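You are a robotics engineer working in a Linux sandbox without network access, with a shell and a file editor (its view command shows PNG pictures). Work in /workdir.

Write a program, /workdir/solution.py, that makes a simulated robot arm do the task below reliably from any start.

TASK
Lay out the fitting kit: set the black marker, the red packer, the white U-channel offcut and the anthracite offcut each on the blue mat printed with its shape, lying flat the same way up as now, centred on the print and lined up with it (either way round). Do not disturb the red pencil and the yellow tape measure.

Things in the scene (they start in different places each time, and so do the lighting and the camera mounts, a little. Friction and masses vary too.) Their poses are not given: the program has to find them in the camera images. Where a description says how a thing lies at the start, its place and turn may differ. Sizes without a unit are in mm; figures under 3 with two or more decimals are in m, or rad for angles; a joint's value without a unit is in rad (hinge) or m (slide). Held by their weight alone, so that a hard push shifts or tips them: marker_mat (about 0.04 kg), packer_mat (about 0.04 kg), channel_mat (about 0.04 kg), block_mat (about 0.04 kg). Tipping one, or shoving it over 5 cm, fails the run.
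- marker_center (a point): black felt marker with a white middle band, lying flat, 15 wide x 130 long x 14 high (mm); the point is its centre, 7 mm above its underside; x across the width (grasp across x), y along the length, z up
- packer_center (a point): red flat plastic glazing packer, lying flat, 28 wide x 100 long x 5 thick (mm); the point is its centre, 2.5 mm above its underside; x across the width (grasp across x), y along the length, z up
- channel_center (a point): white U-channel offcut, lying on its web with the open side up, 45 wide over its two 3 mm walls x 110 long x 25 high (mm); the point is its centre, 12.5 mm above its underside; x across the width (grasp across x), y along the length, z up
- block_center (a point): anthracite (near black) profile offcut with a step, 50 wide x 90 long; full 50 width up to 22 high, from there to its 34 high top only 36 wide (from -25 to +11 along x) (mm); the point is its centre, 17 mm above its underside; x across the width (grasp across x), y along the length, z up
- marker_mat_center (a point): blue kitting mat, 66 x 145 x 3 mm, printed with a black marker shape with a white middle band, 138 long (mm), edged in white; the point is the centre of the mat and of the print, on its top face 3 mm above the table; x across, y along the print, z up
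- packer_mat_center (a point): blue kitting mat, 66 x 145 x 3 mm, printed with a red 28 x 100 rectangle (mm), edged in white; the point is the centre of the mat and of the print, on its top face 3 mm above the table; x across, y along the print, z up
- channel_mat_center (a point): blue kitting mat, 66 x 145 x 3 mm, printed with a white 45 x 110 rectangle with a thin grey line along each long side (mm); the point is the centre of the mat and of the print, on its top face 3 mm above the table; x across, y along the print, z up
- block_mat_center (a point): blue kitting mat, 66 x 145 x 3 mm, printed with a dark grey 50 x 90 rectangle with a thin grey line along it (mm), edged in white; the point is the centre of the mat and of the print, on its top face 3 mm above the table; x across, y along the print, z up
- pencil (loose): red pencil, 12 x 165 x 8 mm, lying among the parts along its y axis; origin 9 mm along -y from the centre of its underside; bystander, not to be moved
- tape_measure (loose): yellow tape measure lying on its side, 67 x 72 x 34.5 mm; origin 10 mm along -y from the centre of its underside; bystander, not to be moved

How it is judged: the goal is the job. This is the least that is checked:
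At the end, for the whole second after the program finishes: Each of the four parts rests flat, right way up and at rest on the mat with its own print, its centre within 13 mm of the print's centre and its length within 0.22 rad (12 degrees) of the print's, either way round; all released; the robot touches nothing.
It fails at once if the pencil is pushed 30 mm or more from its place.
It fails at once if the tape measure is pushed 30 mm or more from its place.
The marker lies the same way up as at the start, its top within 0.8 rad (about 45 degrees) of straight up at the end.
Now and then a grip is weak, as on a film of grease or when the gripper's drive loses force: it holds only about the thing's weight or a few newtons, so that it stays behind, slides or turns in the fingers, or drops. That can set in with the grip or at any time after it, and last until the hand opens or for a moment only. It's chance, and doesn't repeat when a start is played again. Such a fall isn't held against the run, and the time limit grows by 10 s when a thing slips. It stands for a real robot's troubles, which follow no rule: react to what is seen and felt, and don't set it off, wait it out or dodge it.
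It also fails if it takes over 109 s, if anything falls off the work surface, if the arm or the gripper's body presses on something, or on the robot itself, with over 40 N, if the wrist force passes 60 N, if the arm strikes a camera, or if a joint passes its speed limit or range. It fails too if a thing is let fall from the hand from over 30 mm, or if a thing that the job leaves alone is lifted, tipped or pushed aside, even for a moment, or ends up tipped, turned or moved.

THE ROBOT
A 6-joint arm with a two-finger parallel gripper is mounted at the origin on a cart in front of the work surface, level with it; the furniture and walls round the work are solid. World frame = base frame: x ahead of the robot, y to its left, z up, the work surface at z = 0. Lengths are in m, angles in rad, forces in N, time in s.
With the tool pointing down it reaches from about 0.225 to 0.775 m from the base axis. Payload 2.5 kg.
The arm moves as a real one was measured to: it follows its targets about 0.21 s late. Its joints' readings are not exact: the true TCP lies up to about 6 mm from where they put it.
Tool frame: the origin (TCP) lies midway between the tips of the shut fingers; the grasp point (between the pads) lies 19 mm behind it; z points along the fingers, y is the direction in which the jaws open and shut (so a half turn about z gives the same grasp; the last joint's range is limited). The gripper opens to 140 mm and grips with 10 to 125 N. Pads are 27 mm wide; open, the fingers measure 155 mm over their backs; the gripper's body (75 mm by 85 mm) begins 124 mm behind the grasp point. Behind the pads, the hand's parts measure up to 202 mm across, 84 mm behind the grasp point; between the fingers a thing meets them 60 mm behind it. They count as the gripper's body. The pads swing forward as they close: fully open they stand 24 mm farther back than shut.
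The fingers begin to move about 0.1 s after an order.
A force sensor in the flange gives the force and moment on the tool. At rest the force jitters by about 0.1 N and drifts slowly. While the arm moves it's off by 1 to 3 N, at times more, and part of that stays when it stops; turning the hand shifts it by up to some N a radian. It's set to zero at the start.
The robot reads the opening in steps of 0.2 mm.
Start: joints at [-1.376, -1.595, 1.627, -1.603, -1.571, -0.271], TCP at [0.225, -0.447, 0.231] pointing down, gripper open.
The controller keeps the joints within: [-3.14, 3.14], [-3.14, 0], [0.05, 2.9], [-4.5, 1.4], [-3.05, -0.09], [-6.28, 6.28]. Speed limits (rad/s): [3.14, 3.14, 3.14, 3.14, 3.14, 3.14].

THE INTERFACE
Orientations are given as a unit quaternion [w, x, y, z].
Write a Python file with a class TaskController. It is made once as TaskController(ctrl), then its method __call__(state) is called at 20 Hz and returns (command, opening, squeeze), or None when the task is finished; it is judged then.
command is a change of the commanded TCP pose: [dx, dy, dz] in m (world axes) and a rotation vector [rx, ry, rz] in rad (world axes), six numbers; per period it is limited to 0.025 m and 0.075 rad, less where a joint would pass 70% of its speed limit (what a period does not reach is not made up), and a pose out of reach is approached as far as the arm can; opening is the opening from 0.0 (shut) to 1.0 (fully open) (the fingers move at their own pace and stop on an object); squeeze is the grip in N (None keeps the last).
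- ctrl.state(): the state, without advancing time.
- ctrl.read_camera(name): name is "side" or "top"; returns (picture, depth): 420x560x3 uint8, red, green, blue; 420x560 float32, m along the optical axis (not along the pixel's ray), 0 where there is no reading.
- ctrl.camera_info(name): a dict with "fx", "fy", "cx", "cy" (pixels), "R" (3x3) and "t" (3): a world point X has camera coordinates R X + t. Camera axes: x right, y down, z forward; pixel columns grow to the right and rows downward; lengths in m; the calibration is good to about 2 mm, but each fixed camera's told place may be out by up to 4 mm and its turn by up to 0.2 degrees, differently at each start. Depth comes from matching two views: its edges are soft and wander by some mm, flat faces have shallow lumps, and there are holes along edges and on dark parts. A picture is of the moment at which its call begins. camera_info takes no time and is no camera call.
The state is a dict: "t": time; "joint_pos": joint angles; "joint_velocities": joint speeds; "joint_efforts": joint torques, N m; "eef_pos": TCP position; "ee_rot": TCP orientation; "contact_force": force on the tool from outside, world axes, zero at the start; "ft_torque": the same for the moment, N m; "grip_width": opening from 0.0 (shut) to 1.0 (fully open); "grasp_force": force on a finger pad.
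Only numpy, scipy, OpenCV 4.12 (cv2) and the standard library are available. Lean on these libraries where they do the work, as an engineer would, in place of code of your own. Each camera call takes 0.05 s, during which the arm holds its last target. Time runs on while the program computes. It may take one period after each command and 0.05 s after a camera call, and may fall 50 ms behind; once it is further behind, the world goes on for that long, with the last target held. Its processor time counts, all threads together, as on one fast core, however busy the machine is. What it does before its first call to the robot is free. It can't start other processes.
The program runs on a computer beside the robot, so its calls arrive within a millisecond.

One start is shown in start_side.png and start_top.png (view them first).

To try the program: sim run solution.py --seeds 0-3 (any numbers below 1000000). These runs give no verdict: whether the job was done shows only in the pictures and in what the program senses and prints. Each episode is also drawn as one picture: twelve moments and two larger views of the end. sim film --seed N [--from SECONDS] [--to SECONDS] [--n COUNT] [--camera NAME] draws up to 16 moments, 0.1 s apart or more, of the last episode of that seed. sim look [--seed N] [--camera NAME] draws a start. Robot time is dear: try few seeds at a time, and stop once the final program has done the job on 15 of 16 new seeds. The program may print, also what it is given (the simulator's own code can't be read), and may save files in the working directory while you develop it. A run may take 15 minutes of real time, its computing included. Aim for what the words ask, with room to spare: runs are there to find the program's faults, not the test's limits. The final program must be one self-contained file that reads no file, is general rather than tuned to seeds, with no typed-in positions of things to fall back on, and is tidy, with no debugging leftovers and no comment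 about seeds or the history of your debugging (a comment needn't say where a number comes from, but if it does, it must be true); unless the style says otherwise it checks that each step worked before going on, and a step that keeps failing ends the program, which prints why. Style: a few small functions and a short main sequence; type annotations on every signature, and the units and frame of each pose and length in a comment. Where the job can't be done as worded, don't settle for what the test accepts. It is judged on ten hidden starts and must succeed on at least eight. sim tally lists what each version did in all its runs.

View /workdir/start_side.png

View /workdir/start_top.png

```bash
cd /workdir; ls -la; sim --help; sim run --help; nproc; python3 -V
```

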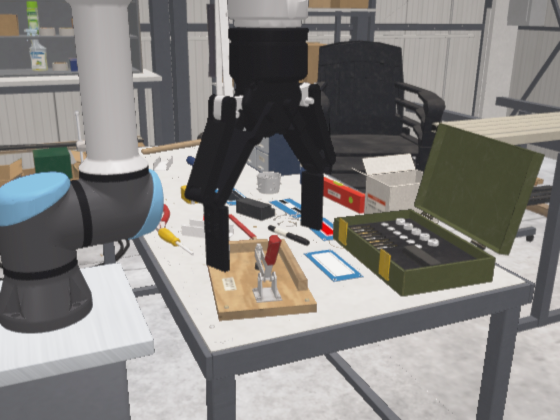

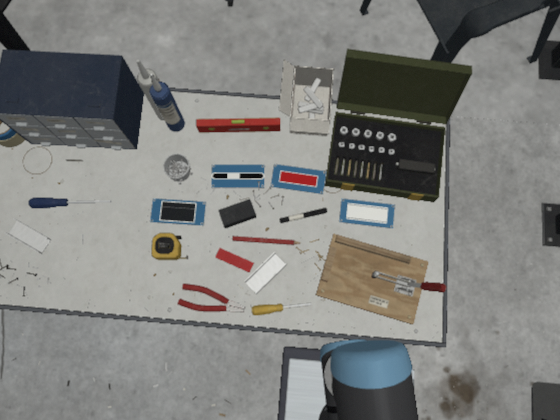

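```text
total 580
drwxr-xr-x  3 agent agent   4096 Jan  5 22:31 .
drwxr-xr-x 23 root  root    4096 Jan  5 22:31 ..
drwxr-xr-x  2 agent agent   4096 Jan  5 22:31 pics
-rw-r--r--  1 agent agent 280912 Jan  1  1970 start_side.png
-rw-r--r--  1 agent agent 298852 Jan  1  1970 start_top.png
usage: sim [-h] {run,look,film,tally} ...

positional arguments:
  {run,look,film,tally}

options:
  -h, --help            show this help message and exit
usage: sim run [-h] [--seeds SEEDS] [--film] program

positional arguments:
  program

options:
  -h, --help     show this help message and exit
  --seeds SEEDS
  --film
4
Python 3.13.15
```

```bash
cd /workdir; sim look --help; sim film --help; mkdir -p data; cat > cap.py <<'E'
import numpy as np, pickle, time, os
class TaskController:
    def __init__(s, ctrl): s.c=ctrl
    def __call__(s, st):
        d={'state':st}
        for n in ('top','side'):
            d[n]=[s.c.read_camera(n) for _ in range(6 if n=='top' else 2)]; d[n+'_info']=s.c.camera_info(n)
        k=len(os.listdir('/workdir/data'))
        pickle.dump(d,open(f'/workdir/data/{time.time_ns()}.pkl','wb'))
        print(st, d['top_info'], d['side_info'])
        return None
E
sim run cap.py --seeds 0; ls data pics
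```

```text
usage: sim look [-h] [--seed SEED] [--camera CAMERA]

options:
  -h, --help       show this help message and exit
  --seed SEED
  --camera CAMERA
usage: sim film [-h] [--seed SEED] [--from START] [--to STOP] [--n N]
                [--camera CAMERA]

options:
  -h, --help       show this help message and exit
  --seed SEED
  --from START
  --to STOP
  --n N
  --camera CAMERA
seed 0: ran (1.7 s)
  peaks (forces smoothed over 0.04 s; joint_speed as a share of its limit): {'wrist_N': 0.02, 'joint_speed': 0.0}
  printed:
    {'t': 0.0, 'joint_pos': array([-1.376316, -1.5945  ,  1.627224, -1.6035  , -1.5708  , -0.271332]), 'joint_velocities': array([ 0.00141498, -0.00092977, -0.00294164, -0.00143593, -0.00266365,
           -0.00023338]), 'joint_efforts': array([ 1.30843327e-02, -2.26019446e+01, -2.37216397e+01, -2.66667895e+00,
            5.06011883e-03,  6.76353793e-03]), 'eef_pos': array([ 0.22456631, -0.44673279,  0.23118706]), 'ee_rot': array([-6.20956058e-06,  8.51219340e-01, -5.24810095e-01, -8.25282461e-06]), 'contact_force': array([0., 0., 0.]), 'ft_torque': array([-5.33019783e-05, -7.49975864e-04,  4.53668200e-04]), 'grasp_force': 0.0, 'grip_width': 0.9996142857142856} {'fx': 540.6858086464658, 'fy': 540.6858086464658, 'cx': 282.9023527835864, 'cy': 212.9516598873396, 'R': array([[-0.00232332, -0.99999652,  0.00125013],
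           [-0.97610525,  0.00199617, -0.21728913],
           [ 0.21728587, -0.00172509, -0.97610649]]), 't': array([0.20786841, 0.51355518, 1.32657818])} {'fx': 586.8352920487526, 'fy': 586.8352920487526, 'cx': 278.4565357056106, 'cy': 209.19251065360072, 'R': array([[ 0.91264562, -0.40823013, -0.02064315],
           [-0.14967829, -0.28677454, -0.94623294],
           [ 0.38036087,  0.86666517, -0.32282671]]), 't': array([-0.38285602,  0.17171627,  0.97971323])}
1 run
data:
1799188362359383777.pkl

pics:
```

```bash
cd /workdir; sim run cap.py --seeds 1-11 | grep -c ran; ls data pics; cat > v.py <<'E'
import pickle,glob,cv2,numpy as np
fs=sorted(glob.glob('data/*.pkl'))
ims=[]
for f in fs:
    d=pickle.load(open(f,'rb'))
    im=np.mean([a for a,b in d['top']],0).astype(np.uint8)
    i=d['top_info'];print(-i['R'].T@i['t'], i['fx'])
    ims.append(cv2.resize(im[110:350,110:450],None,fx=2,fy=2,interpolation=cv2.INTER_CUBIC)[...,::-1])
for k in (0,1):
    s=ims[6*k:6*k+6]
    cv2.imwrite(f'm{k}.png',np.vstack([np.hstack(s[j:j+2]) for j in (0,2,4)]))
E
python3 v.py
```

View /workdir/m0.png

View /workdir/m1.png

```text
11
data:
1799188362359383777.pkl
1799188504942828480.pkl
1799188505009834238.pkl
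1799188505079666728.pkl
1799188505125123731.pkl
1799188509558772322.pkl
1799188509727894073.pkl
1799188509809801301.pkl
1799188509875859369.pkl
1799188513705678748.pkl
1799188513881133903.pkl
1799188513991344872.pkl

pics:
[0.21352015 0.20913101 1.40621166] 540.6858086464658
[0.20028857 0.19111734 1.42995037] 540.6858086464658
[0.21576994 0.19768545 1.40331589] 540.6858086464658
[0.2157716  0.19056671 1.42528919] 540.6858086464658
[0.21724413 0.19717371 1.40071654] 540.6858086464658
[0.19000402 0.19710172 1.43152822] 540.6858086464658
[0.19877769 0.17867437 1.42731222] 540.6858086464658
[0.2169955  0.2089705  1.39839604] 540.6858086464658
[0.19029276 0.20478218 1.4206822 ] 540.6858086464658
[0.18556571 0.19106093 1.42848765] 540.6858086464658
[0.19334933 0.19529212 1.4004279 ] 540.6858086464658
[0.20380084 0.19419918 1.4332736 ] 540.6858086464658
```

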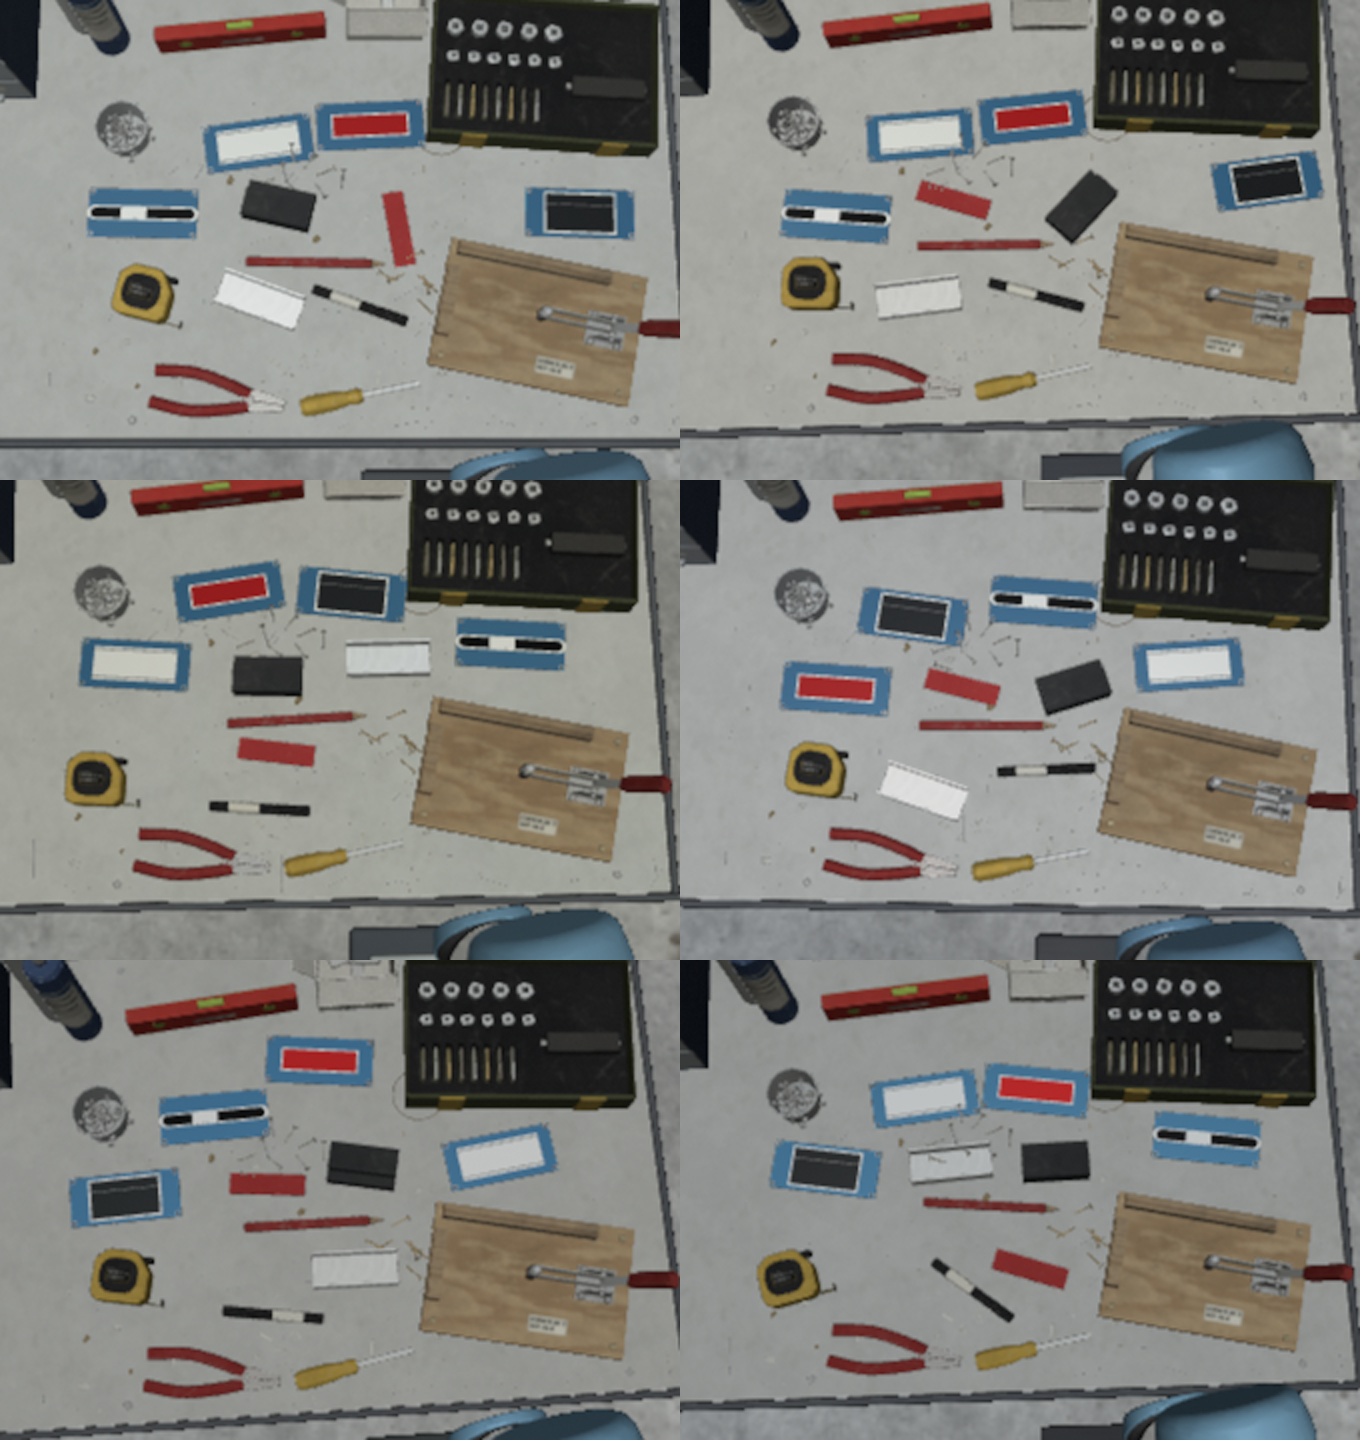

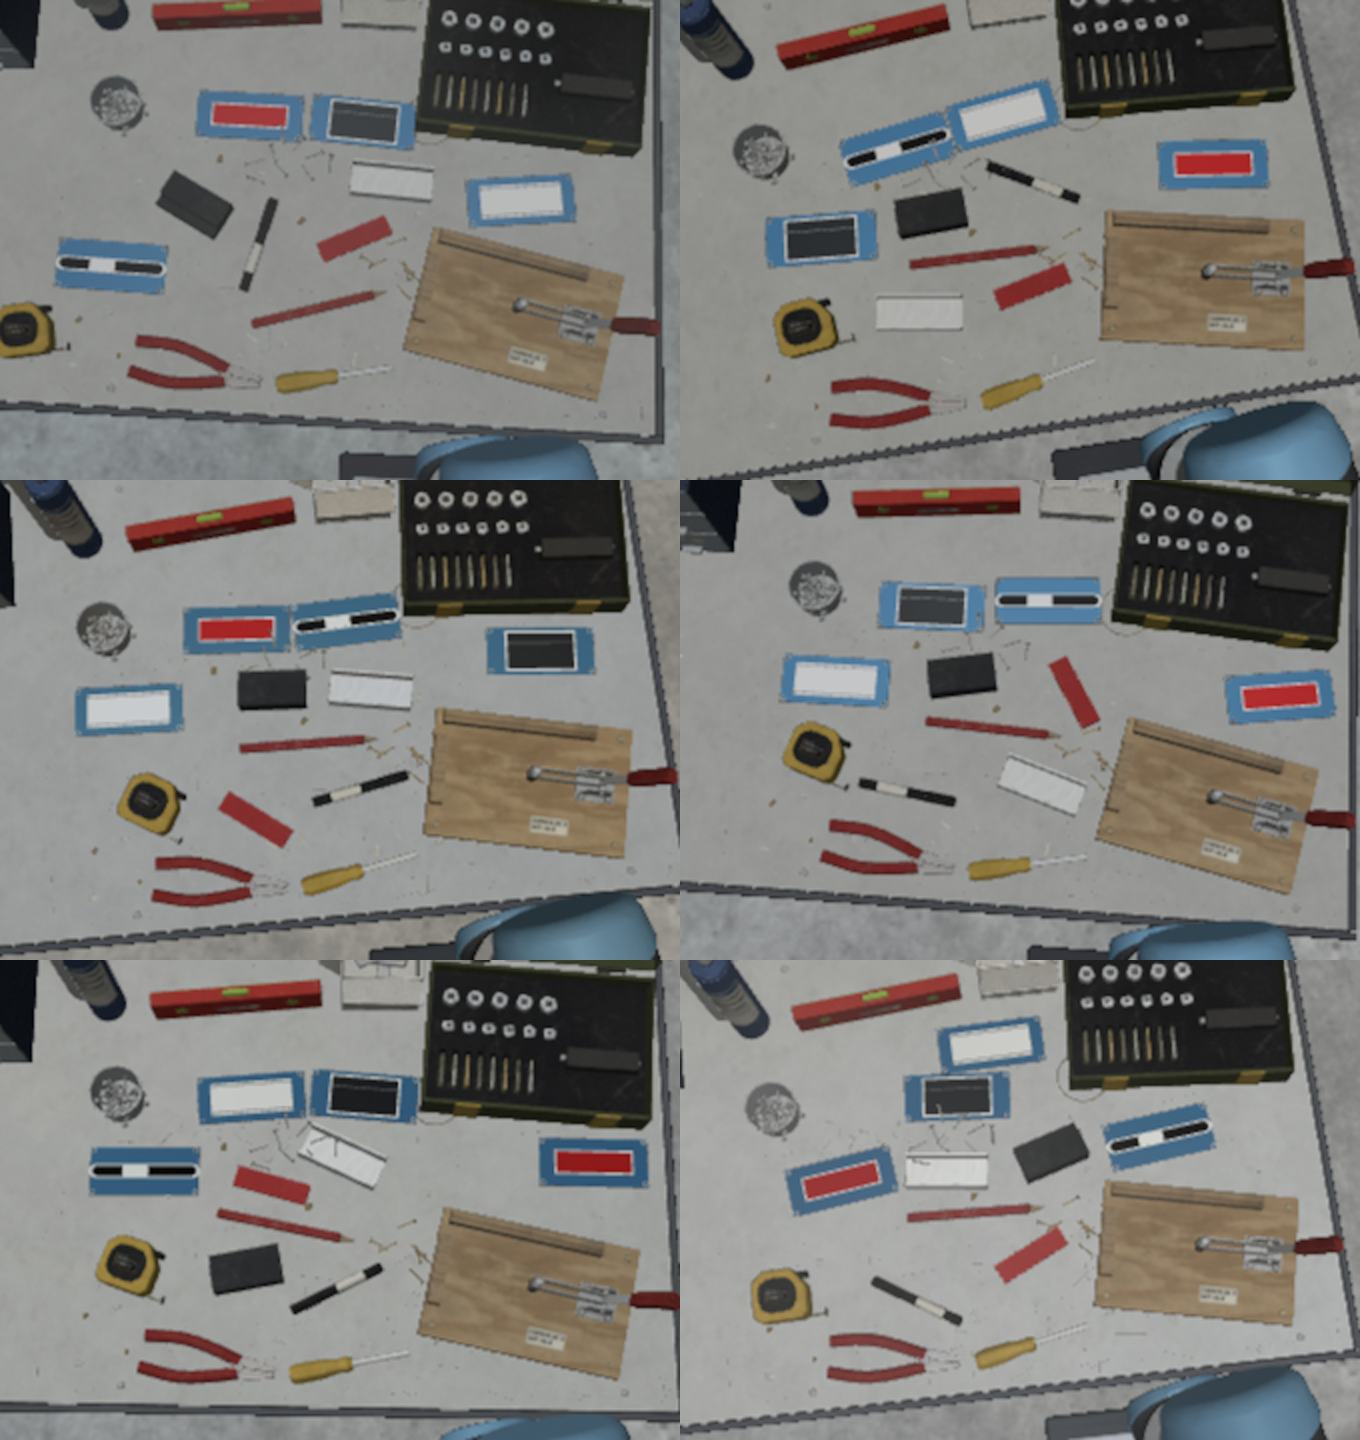

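```bash
cd /workdir; cat > v2.py <<'E'
import pickle,glob,cv2,numpy as np
fs=sorted(glob.glob('data/*.pkl'))
out=[]
for f in (fs[2],fs[10]):
    d=pickle.load(open(f,'rb'));i=d['top_info']
    im=d['top'][0][0]
    D=np.array([b for a,b in d['top']]); print('noise',np.std([a for a,b in d['top']],0).mean(), np.median(D.std(0)))
    dep=D.sum(0)/np.maximum((D>0).sum(0),1)
    v,u=np.mgrid[:420,:560]
    P=(np.stack([(u-i['cx'])/i['fx']*dep,(v-i['cy'])/i['fy']*dep,dep],-1)-i['t'])@i['R']
    Z=np.where(dep>0,P[...,2],-1).astype(np.float32)
    X,Y=np.meshgrid(0.85-np.arange(700)*.001,0.65-np.arange(900)*.001,indexing='ij')
    C=np.stack([X,Y,0*X],-1)@i['R'].T+i['t']
    mu=(C[...,0]/C[...,2]*i['fx']+i['cx']).astype('f');mv=(C[...,1]/C[...,2]*i['fy']+i['cy']).astype('f')
    a=cv2.remap(im,mu,mv,cv2.INTER_CUBIC)[...,::-1].copy();z=cv2.remap(Z,mu,mv,cv2.INTER_NEAREST)
    print(np.percentile(z[z>-.02],[10,25,50]))
    b=cv2.applyColorMap(np.clip((z+.01)/.06*255,0,255).astype('u1'),cv2.COLORMAP_TURBO);b[z<-.5]=0
    for x in range(2,9): cv2.putText(a,f'x{x/10}',(0,850-x*100),0,.5,(0,0,255))
    for y in range(-2,7): cv2.putText(a,f'|{y/10}',(650-y*100,690),0,.5,(0,0,255))
    out.append(np.hstack([a,b]))
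cv2.imwrite('m0.png',np.vstack(out))
cv2.imwrite('m1.png',cv2.resize(d['side'][0][0][...,::-1],None,fx=2.5,fy=2.5,interpolation=cv2.INTER_CUBIC))
i=d['side_info'];print(-i['R'].T@i['t'])
E
python3 v2.py
```

View /workdir/m0.png

View /workdir/m1.png

```text
noise 0.6936069953213178 0.004596743
[-0.00316697 -0.0011239   0.0019779 ]
noise 0.6885514145648711 0.0045911698
[-0.0038714  -0.00172261  0.00153317]
[ 0.00702411 -0.95863264  0.47372492]
```

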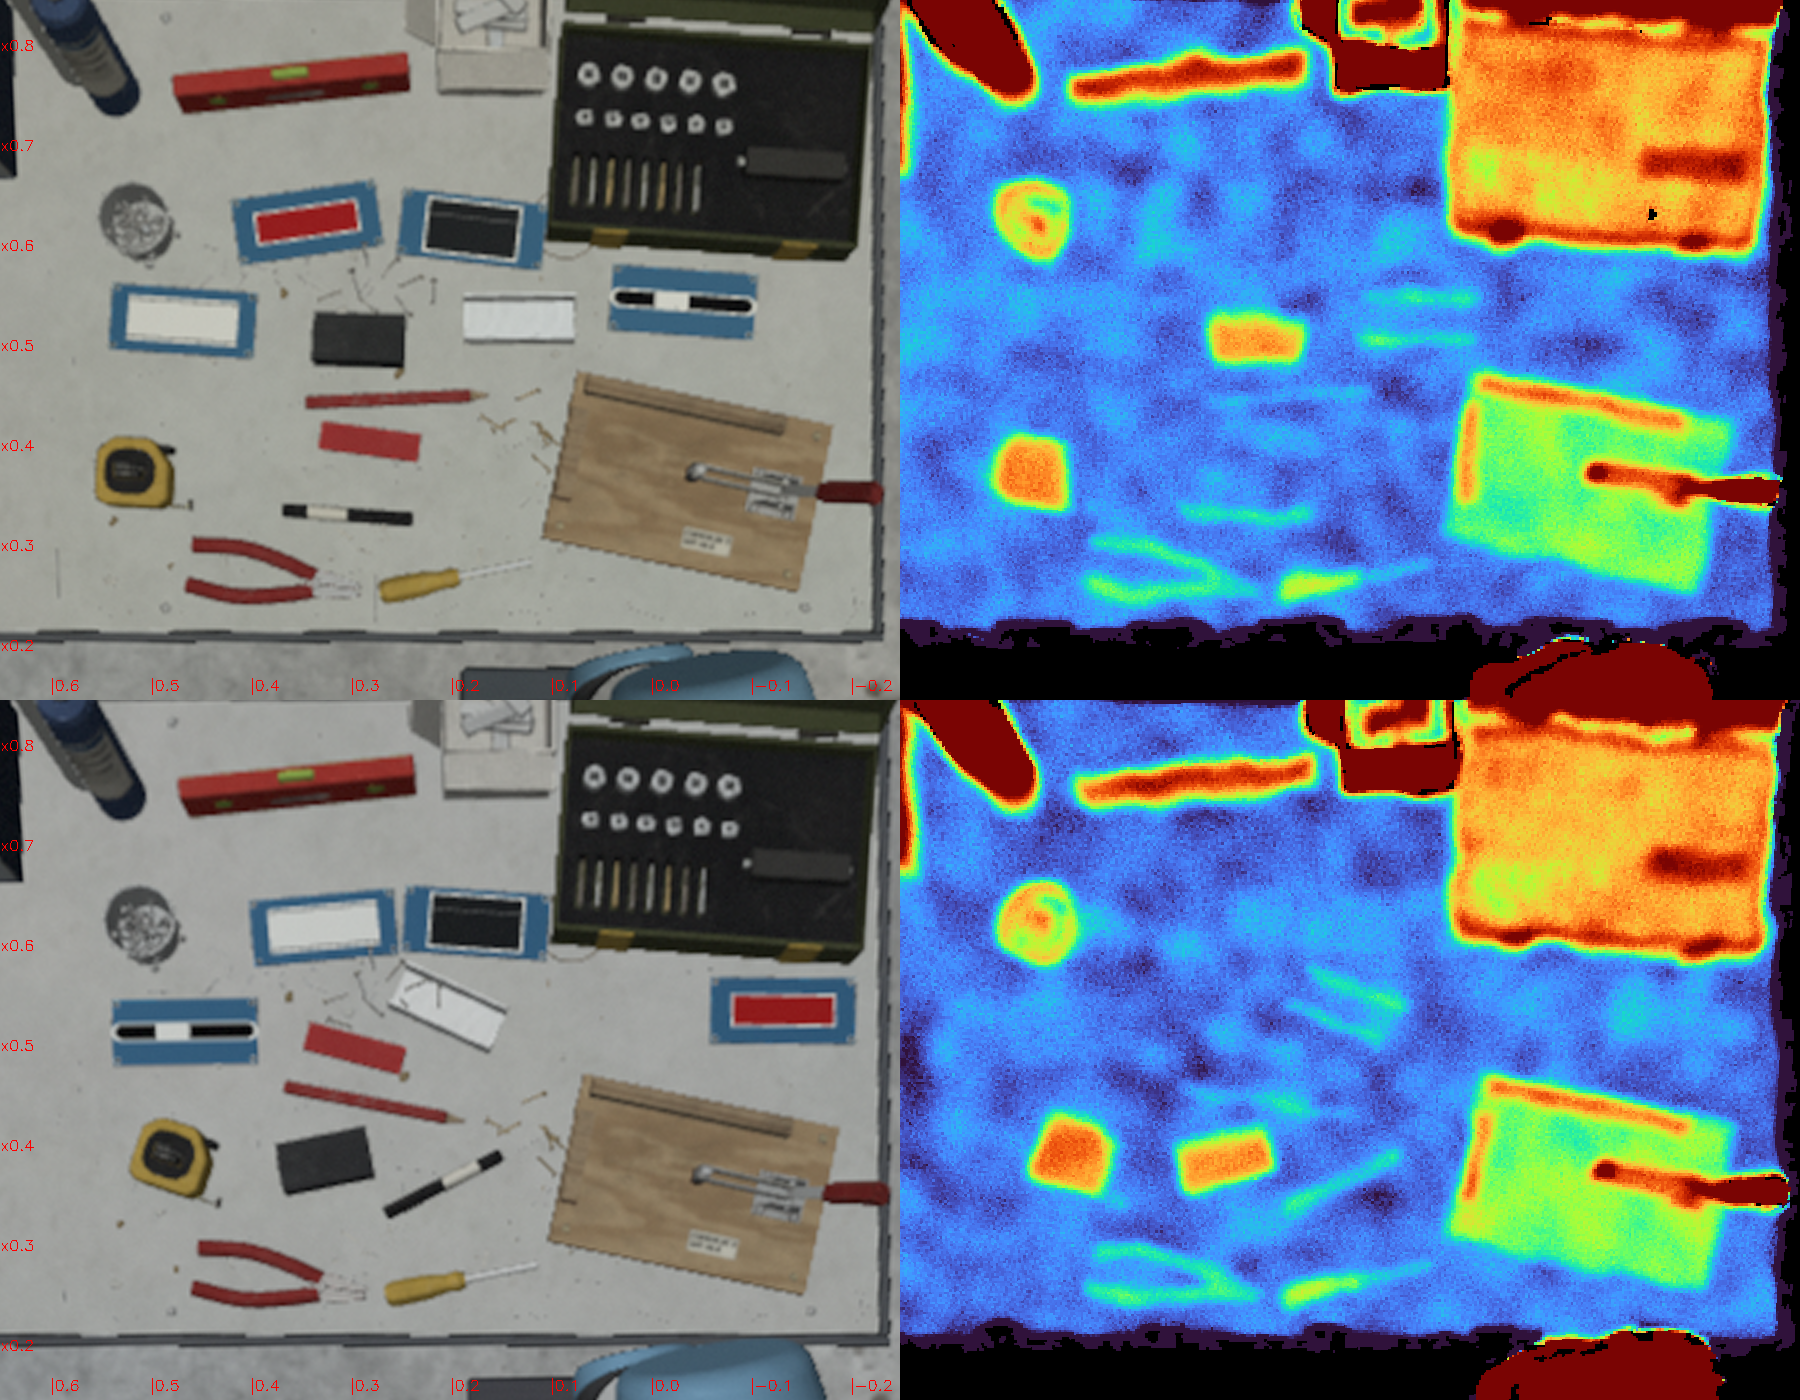

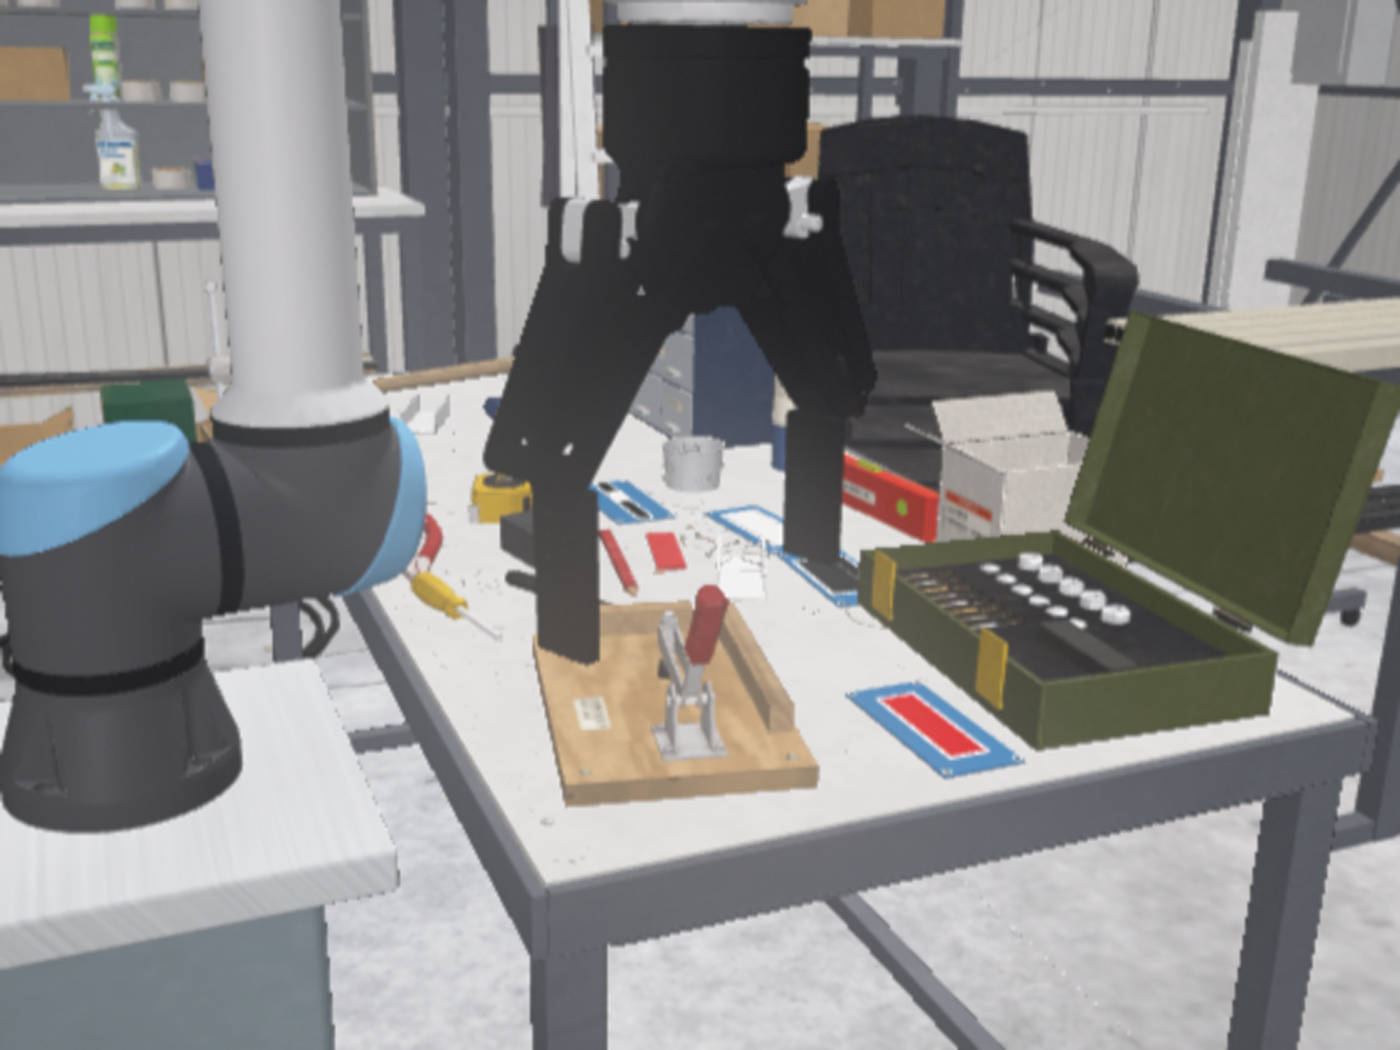

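```bash
cd /workdir; cat > exp1.py <<'E'
import numpy as np, pickle
from scipy.spatial.transform import Rotation as Ro
def rot(yaw,tilt=0): return Ro.from_euler('ZYX',[yaw,-tilt,np.pi])
class TaskController:
    def __init__(s, ctrl): s.c=ctrl; s.g=s.main(); s.o=1.; s.log=[]; s.pics=[]; s.tag=''
    def __call__(s, st):
        s.st=st
        c=next(s.g,None)
        if c is None:
            pickle.dump((s.log,s.pics,s.c.camera_info('top')),open('/workdir/exp1.pkl','wb'));return None
        s.log.append((s.tag,st,s.p.copy(),s.o))
        return c,s.o,20
    def step(s,p,r):
        c=np.r_[p-s.p,(r*s.r.inv()).as_rotvec()]; s.p,s.r=p,r; return c
    def wait(s,n):
        for _ in range(n): yield np.zeros(6)
    def move(s,p,r,w=12):
        p=np.array(p);p0,r0=s.p,s.r;rv=(r*r0.inv()).as_rotvec();d=np.linalg.norm(p-p0)
        n=int(20*max(d/.45*1.5,np.linalg.norm(rv)/1.2*1.5,(6*d/2.5)**.5))+1
        for k in range(1,n+1):
            u=k/n;u=u*u*(3-2*u);yield s.step(p0+u*(p-p0),Ro.from_rotvec(u*rv)*r0)
        yield from s.wait(w)
        q=Ro.from_quat(s.st['ee_rot'],scalar_first=True)
        print(round(s.st['t'],2),'err',((s.st['eef_pos']-p)*1e3).round(2),round((q*r.inv()).magnitude(),4),s.st['contact_force'].round(1))
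    def pic(s): s.pics.append((s.st,s.c.read_camera('top'),s.c.read_camera('side')))
    def main(s):
        s.p=s.st['eef_pos'];s.r=Ro.from_quat(s.st['ee_rot'],scalar_first=True)
        s.pic(); s.o=0
        yield from s.move([.35,-.28,.23],rot(-1.2));s.pic()
        yield from s.move([.45,.25,.2],rot(0,0))
        yield from s.move([.45,.4,.07],rot(0,0));s.pic()
        yield from s.move([.45,.4,.07],rot(.7,.75));s.pic()
        yield from s.move([.52,.1,.07],rot(-1.57,.55));s.pic()
        yield from s.move([.45,.4,.07],rot(-1.2,-.55));s.pic()
        for w in (0,.045,.075):
            s.o=w/.14
            yield from s.move([.52,.06,.07],rot(-1.57),2)
            yield from s.move([.52,.06,.008],rot(-1.57))
            f0=s.st['contact_force'][2];s.tag=f'touch{w}'
            while s.st['contact_force'][2]-f0<3 and s.p[2]>-.02: yield s.step(s.p-[0,0,.0004],s.r)
            yield s.step(np.r_[s.p[:2],s.st['eef_pos'][2]+.0005],s.r)
            yield from s.wait(10);s.tag=''
        s.pic()
        yield from s.move([.52,.06,.1],rot(-1.57))
E
sim run exp1.py --seeds 0; cat > v3.py <<'E'
import pickle,cv2,numpy as np
log,pics,i=pickle.load(open('exp1.pkl','rb'))
for t in ('touch0','touch0.045','touch0.075'):
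    L=[l for l in log if l[0]==t]
    print(t,[round(l[1]['contact_force'][2],1).item() for l in L[:-14]])
    for _,st,p,o in L[-14:]: print(round(st['t'],2),round(p[2]*1e3,2),round(st['eef_pos'][2]*1e3,2),st['contact_force'].round(1),round(st['grip_width']*140,1),round(st['grasp_force'],1))
print([round(l[1]['grip_width']*140,1) for l in log[:45]])
a=[cv2.resize(p[1][0][100:400,130:530,::-1],None,fx=1.5,fy=1.5) for p in pics[1:6]]+[cv2.resize(pics[6][2][0][...,::-1],(600,450))]
cv2.imwrite('m0.png',np.vstack([np.hstack(a[:3]),np.hstack(a[3:])]))
E
python3 v3.py
```

View /workdir/m0.png

```text
seed 0: ran (28.05 s)
  peaks (forces smoothed over 0.04 s; joint_speed as a share of its limit): {'wrist_N': 22.24, 'joint_speed': 0.47}
  printed:
    1.45 err [-0.09 -0.16  0.01] 0.0001 [ 0.7 -0.5  0.1]
    4.0 err [-0.   -0.1   0.02] 0.0002 [-11.3  -4.3  -0.2]
    5.3 err [ 0.   -0.16  0.12] 0.0001 [-10.8  -4.4   0.1]
    7.3 err [ 0.01 -0.01 -0.01] 0.0004 [-10.5  -8.9  -5.9]
    10.85 err [0.01 0.02 0.01] 0.0002 [ 4.4 -3.2 -4.4]
    13.0 err [ 0.03 -0.09 -0.01] 0.0004 [ 1.5 -1.4  4.7]
    14.4 err [-2.37 14.08 -0.3 ] 0.0274 [ 5.1 -3.4 -0. ]
    15.4 err [-0.   -0.01  0.13] 0.0001 [ 4.4 -2.1  0.5]
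    18.0 err [  0.78  -0.1  -13.54] 0.001 [ 3.9 -1.1  0.4]
    19.0 err [ 0.   -0.    0.13] 0.0001 [ 4.5 -2.5  0.4]
    21.75 err [  0.8   -0.1  -13.78] 0.001 [ 4.7 -0.5  0.8]
    22.75 err [ 0.16 -0.03  0.33] 0.0005 [ 4.6 -1.9  3.1]
    26.75 err [ 0.06 -0.01 -0.12] 0.0001 [ 4.5 -2.1 -0.5]
seed 0 drawn, picture: /workdir/pics/film_13_0.png
1 run
touch0 [0.5, 0.5, 0.5, 0.2, 0.6, 0.3, 0.6, 0.3, 0.2, 0.5, 0.3, 0.4, 0.6, 0.4, 0.6, 0.2, 0.2, 0.6, 0.3, 0.7, 0.5, 0.3, 0.3, 0.4, 0.6, 0.5, 0.3]
16.75 -3.2 -1.18 [ 4.2 -1.5  0.4] 0.0 0.0
16.8 -3.6 -1.61 [ 4.7 -1.8  0.4] 0.0 0.0
16.85 -4.0 -2.01 [ 4.6 -1.8  0.6] 0.0 0.0
16.9 -1.78 -2.28 [ 0.8 -1.3 10.8] 0.0 5.1
16.95 -1.78 -2.36 [-3.4 -1.3 19.6] 0.0 9.6
17.0 -1.78 -2.32 [-2.4 -1.5 15.9] 0.0 7.7
17.05 -1.78 -2.25 [ 1.3 -1.9  7.3] 0.0 3.4
17.1 -1.78 -2.2 [ 3.5 -1.7  2.5] 0.0 0.9
17.15 -1.78 -2.13 [ 4.3 -2.2  0.4] 0.0 0.0
17.2 -1.78 -2.03 [ 4.7 -2.3  0.5] 0.0 0.0
17.25 -1.78 -1.94 [ 4.2 -1.9  0.4] 0.0 0.0
17.3 -1.78 -1.88 [ 4.4 -2.3  0.3] 0.0 0.0
17.35 -1.78 -1.84 [ 4.7 -2.1  0.1] 0.0 0.0
17.4 -1.78 -1.82 [ 4.3 -2.2  0.4] 0.0 0.0
touch0.045 [0.4, 0.4, 0.5, 0.4, 0.6, 0.5, 0.3, -0.0, -0.0, 0.5, 0.5, 0.2, 0.5, 0.7, 0.3, 0.6, 0.6, 0.3, 0.5, 0.7, 0.6, 0.3, 0.6, 0.8, 0.7, 0.4, 0.7, 0.4, 0.6, 0.4]
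20.5 -4.4 -2.41 [ 4.8 -2.1  0.3] 44.9 0.0
20.55 -4.8 -2.8 [ 4.7 -2.1  0.3] 44.9 0.0
20.6 -5.2 -3.19 [ 5.1 -2.   0.5] 44.9 0.0
20.65 -3.01 -3.51 [ 1.7 -1.3 10.5] 45.1 4.9
20.7 -3.01 -3.55 [-1.9 -0.9 19.2] 45.1 9.5
20.75 -3.01 -3.51 [-1.5 -1.1 16.4] 45.1 8.0
20.8 -3.01 -3.44 [ 1.5 -1.6  7.7] 45.1 3.7
20.85 -3.01 -3.4 [ 3.2 -1.9  2.9] 45.1 1.1
20.9 -3.01 -3.34 [ 4.8 -1.9  0.2] 44.9 0.0
20.95 -3.01 -3.26 [ 4.7 -1.7  0.4] 44.9 0.0
21.0 -3.01 -3.17 [ 4.4 -2.   0.4] 44.9 0.0
21.05 -3.01 -3.11 [ 4.6 -1.9  0.4] 44.9 0.0
21.1 -3.01 -3.08 [ 4.5 -1.8  0.5] 44.9 0.0
21.15 -3.01 -3.06 [ 4.8 -1.7  0.2] 44.9 0.0
touch0.075 [3.1, 3.1, 0.3, 1.3, 2.8, 3.3, 3.7, 3.4, 3.3, 3.6, 3.8, 4.0, 3.8, 4.0, 4.1, 4.0, 4.3, 4.2, 4.1, 4.6, 4.2, 4.3, 4.3, 4.2, 4.2, 4.2, 3.9, 4.2, 4.6, 4.6, 4.7, 4.5, 4.8, 4.6, 4.7, 4.6, 4.6, 5.0, 5.0, 4.6, 4.7]
24.8 -8.8 -6.18 [ 8.5 -1.8  4.9] 75.0 2.2
24.85 -9.2 -6.57 [ 8.7 -2.4  4.6] 75.0 2.2
24.9 -9.6 -6.96 [ 8.6 -2.3  4.7] 75.0 2.2
24.95 -6.74 -7.24 [ 5.3 -1.8 16.3] 75.0 7.9
25.0 -6.74 -7.29 [ 1.8 -1.4 24.9] 75.0 12.4
25.05 -6.74 -7.23 [ 3.6 -1.7 18.7] 75.0 9.6
25.1 -6.74 -7.13 [ 7.  -2.4  6.6] 75.0 4.2
25.15 -6.74 -7.04 [ 9.5 -2.6  0.3] 75.0 2.5
25.2 -6.74 -6.92 [10.6 -2.5 -2.7] 75.0 3.0
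25.25 -6.74 -6.84 [11.6 -2.8 -5.2] 75.0 3.4
25.3 -6.74 -6.77 [12.1 -2.6 -6.8] 75.0 3.7
25.35 -6.74 -6.75 [12.2 -2.6 -7.9] 75.0 4.0
25.4 -6.74 -6.73 [12.8 -2.5 -7.3] 75.0 4.1
25.45 -6.74 -6.69 [12.9 -2.5 -8.1] 75.0 4.1
[139.9, 139.9, 139.9, 130.1, 117.7, 105.2, 92.7, 80.2, 67.6, 55.1, 42.6, 30.2, 17.7, 5.2, 0.2, 0.0, 0.0, 0.0, 0.0, 0.0, 0.0, 0.0, 0.0, 0.0, 0.0, 0.0, 0.0, 0.0, 0.0, 0.0, 0.0, 0.0, 0.0, 0.0, 0.0, 0.0, 0.0, 0.0, 0.0, 0.0, 0.0, 0.0, 0.0, 0.0, 0.0]
```

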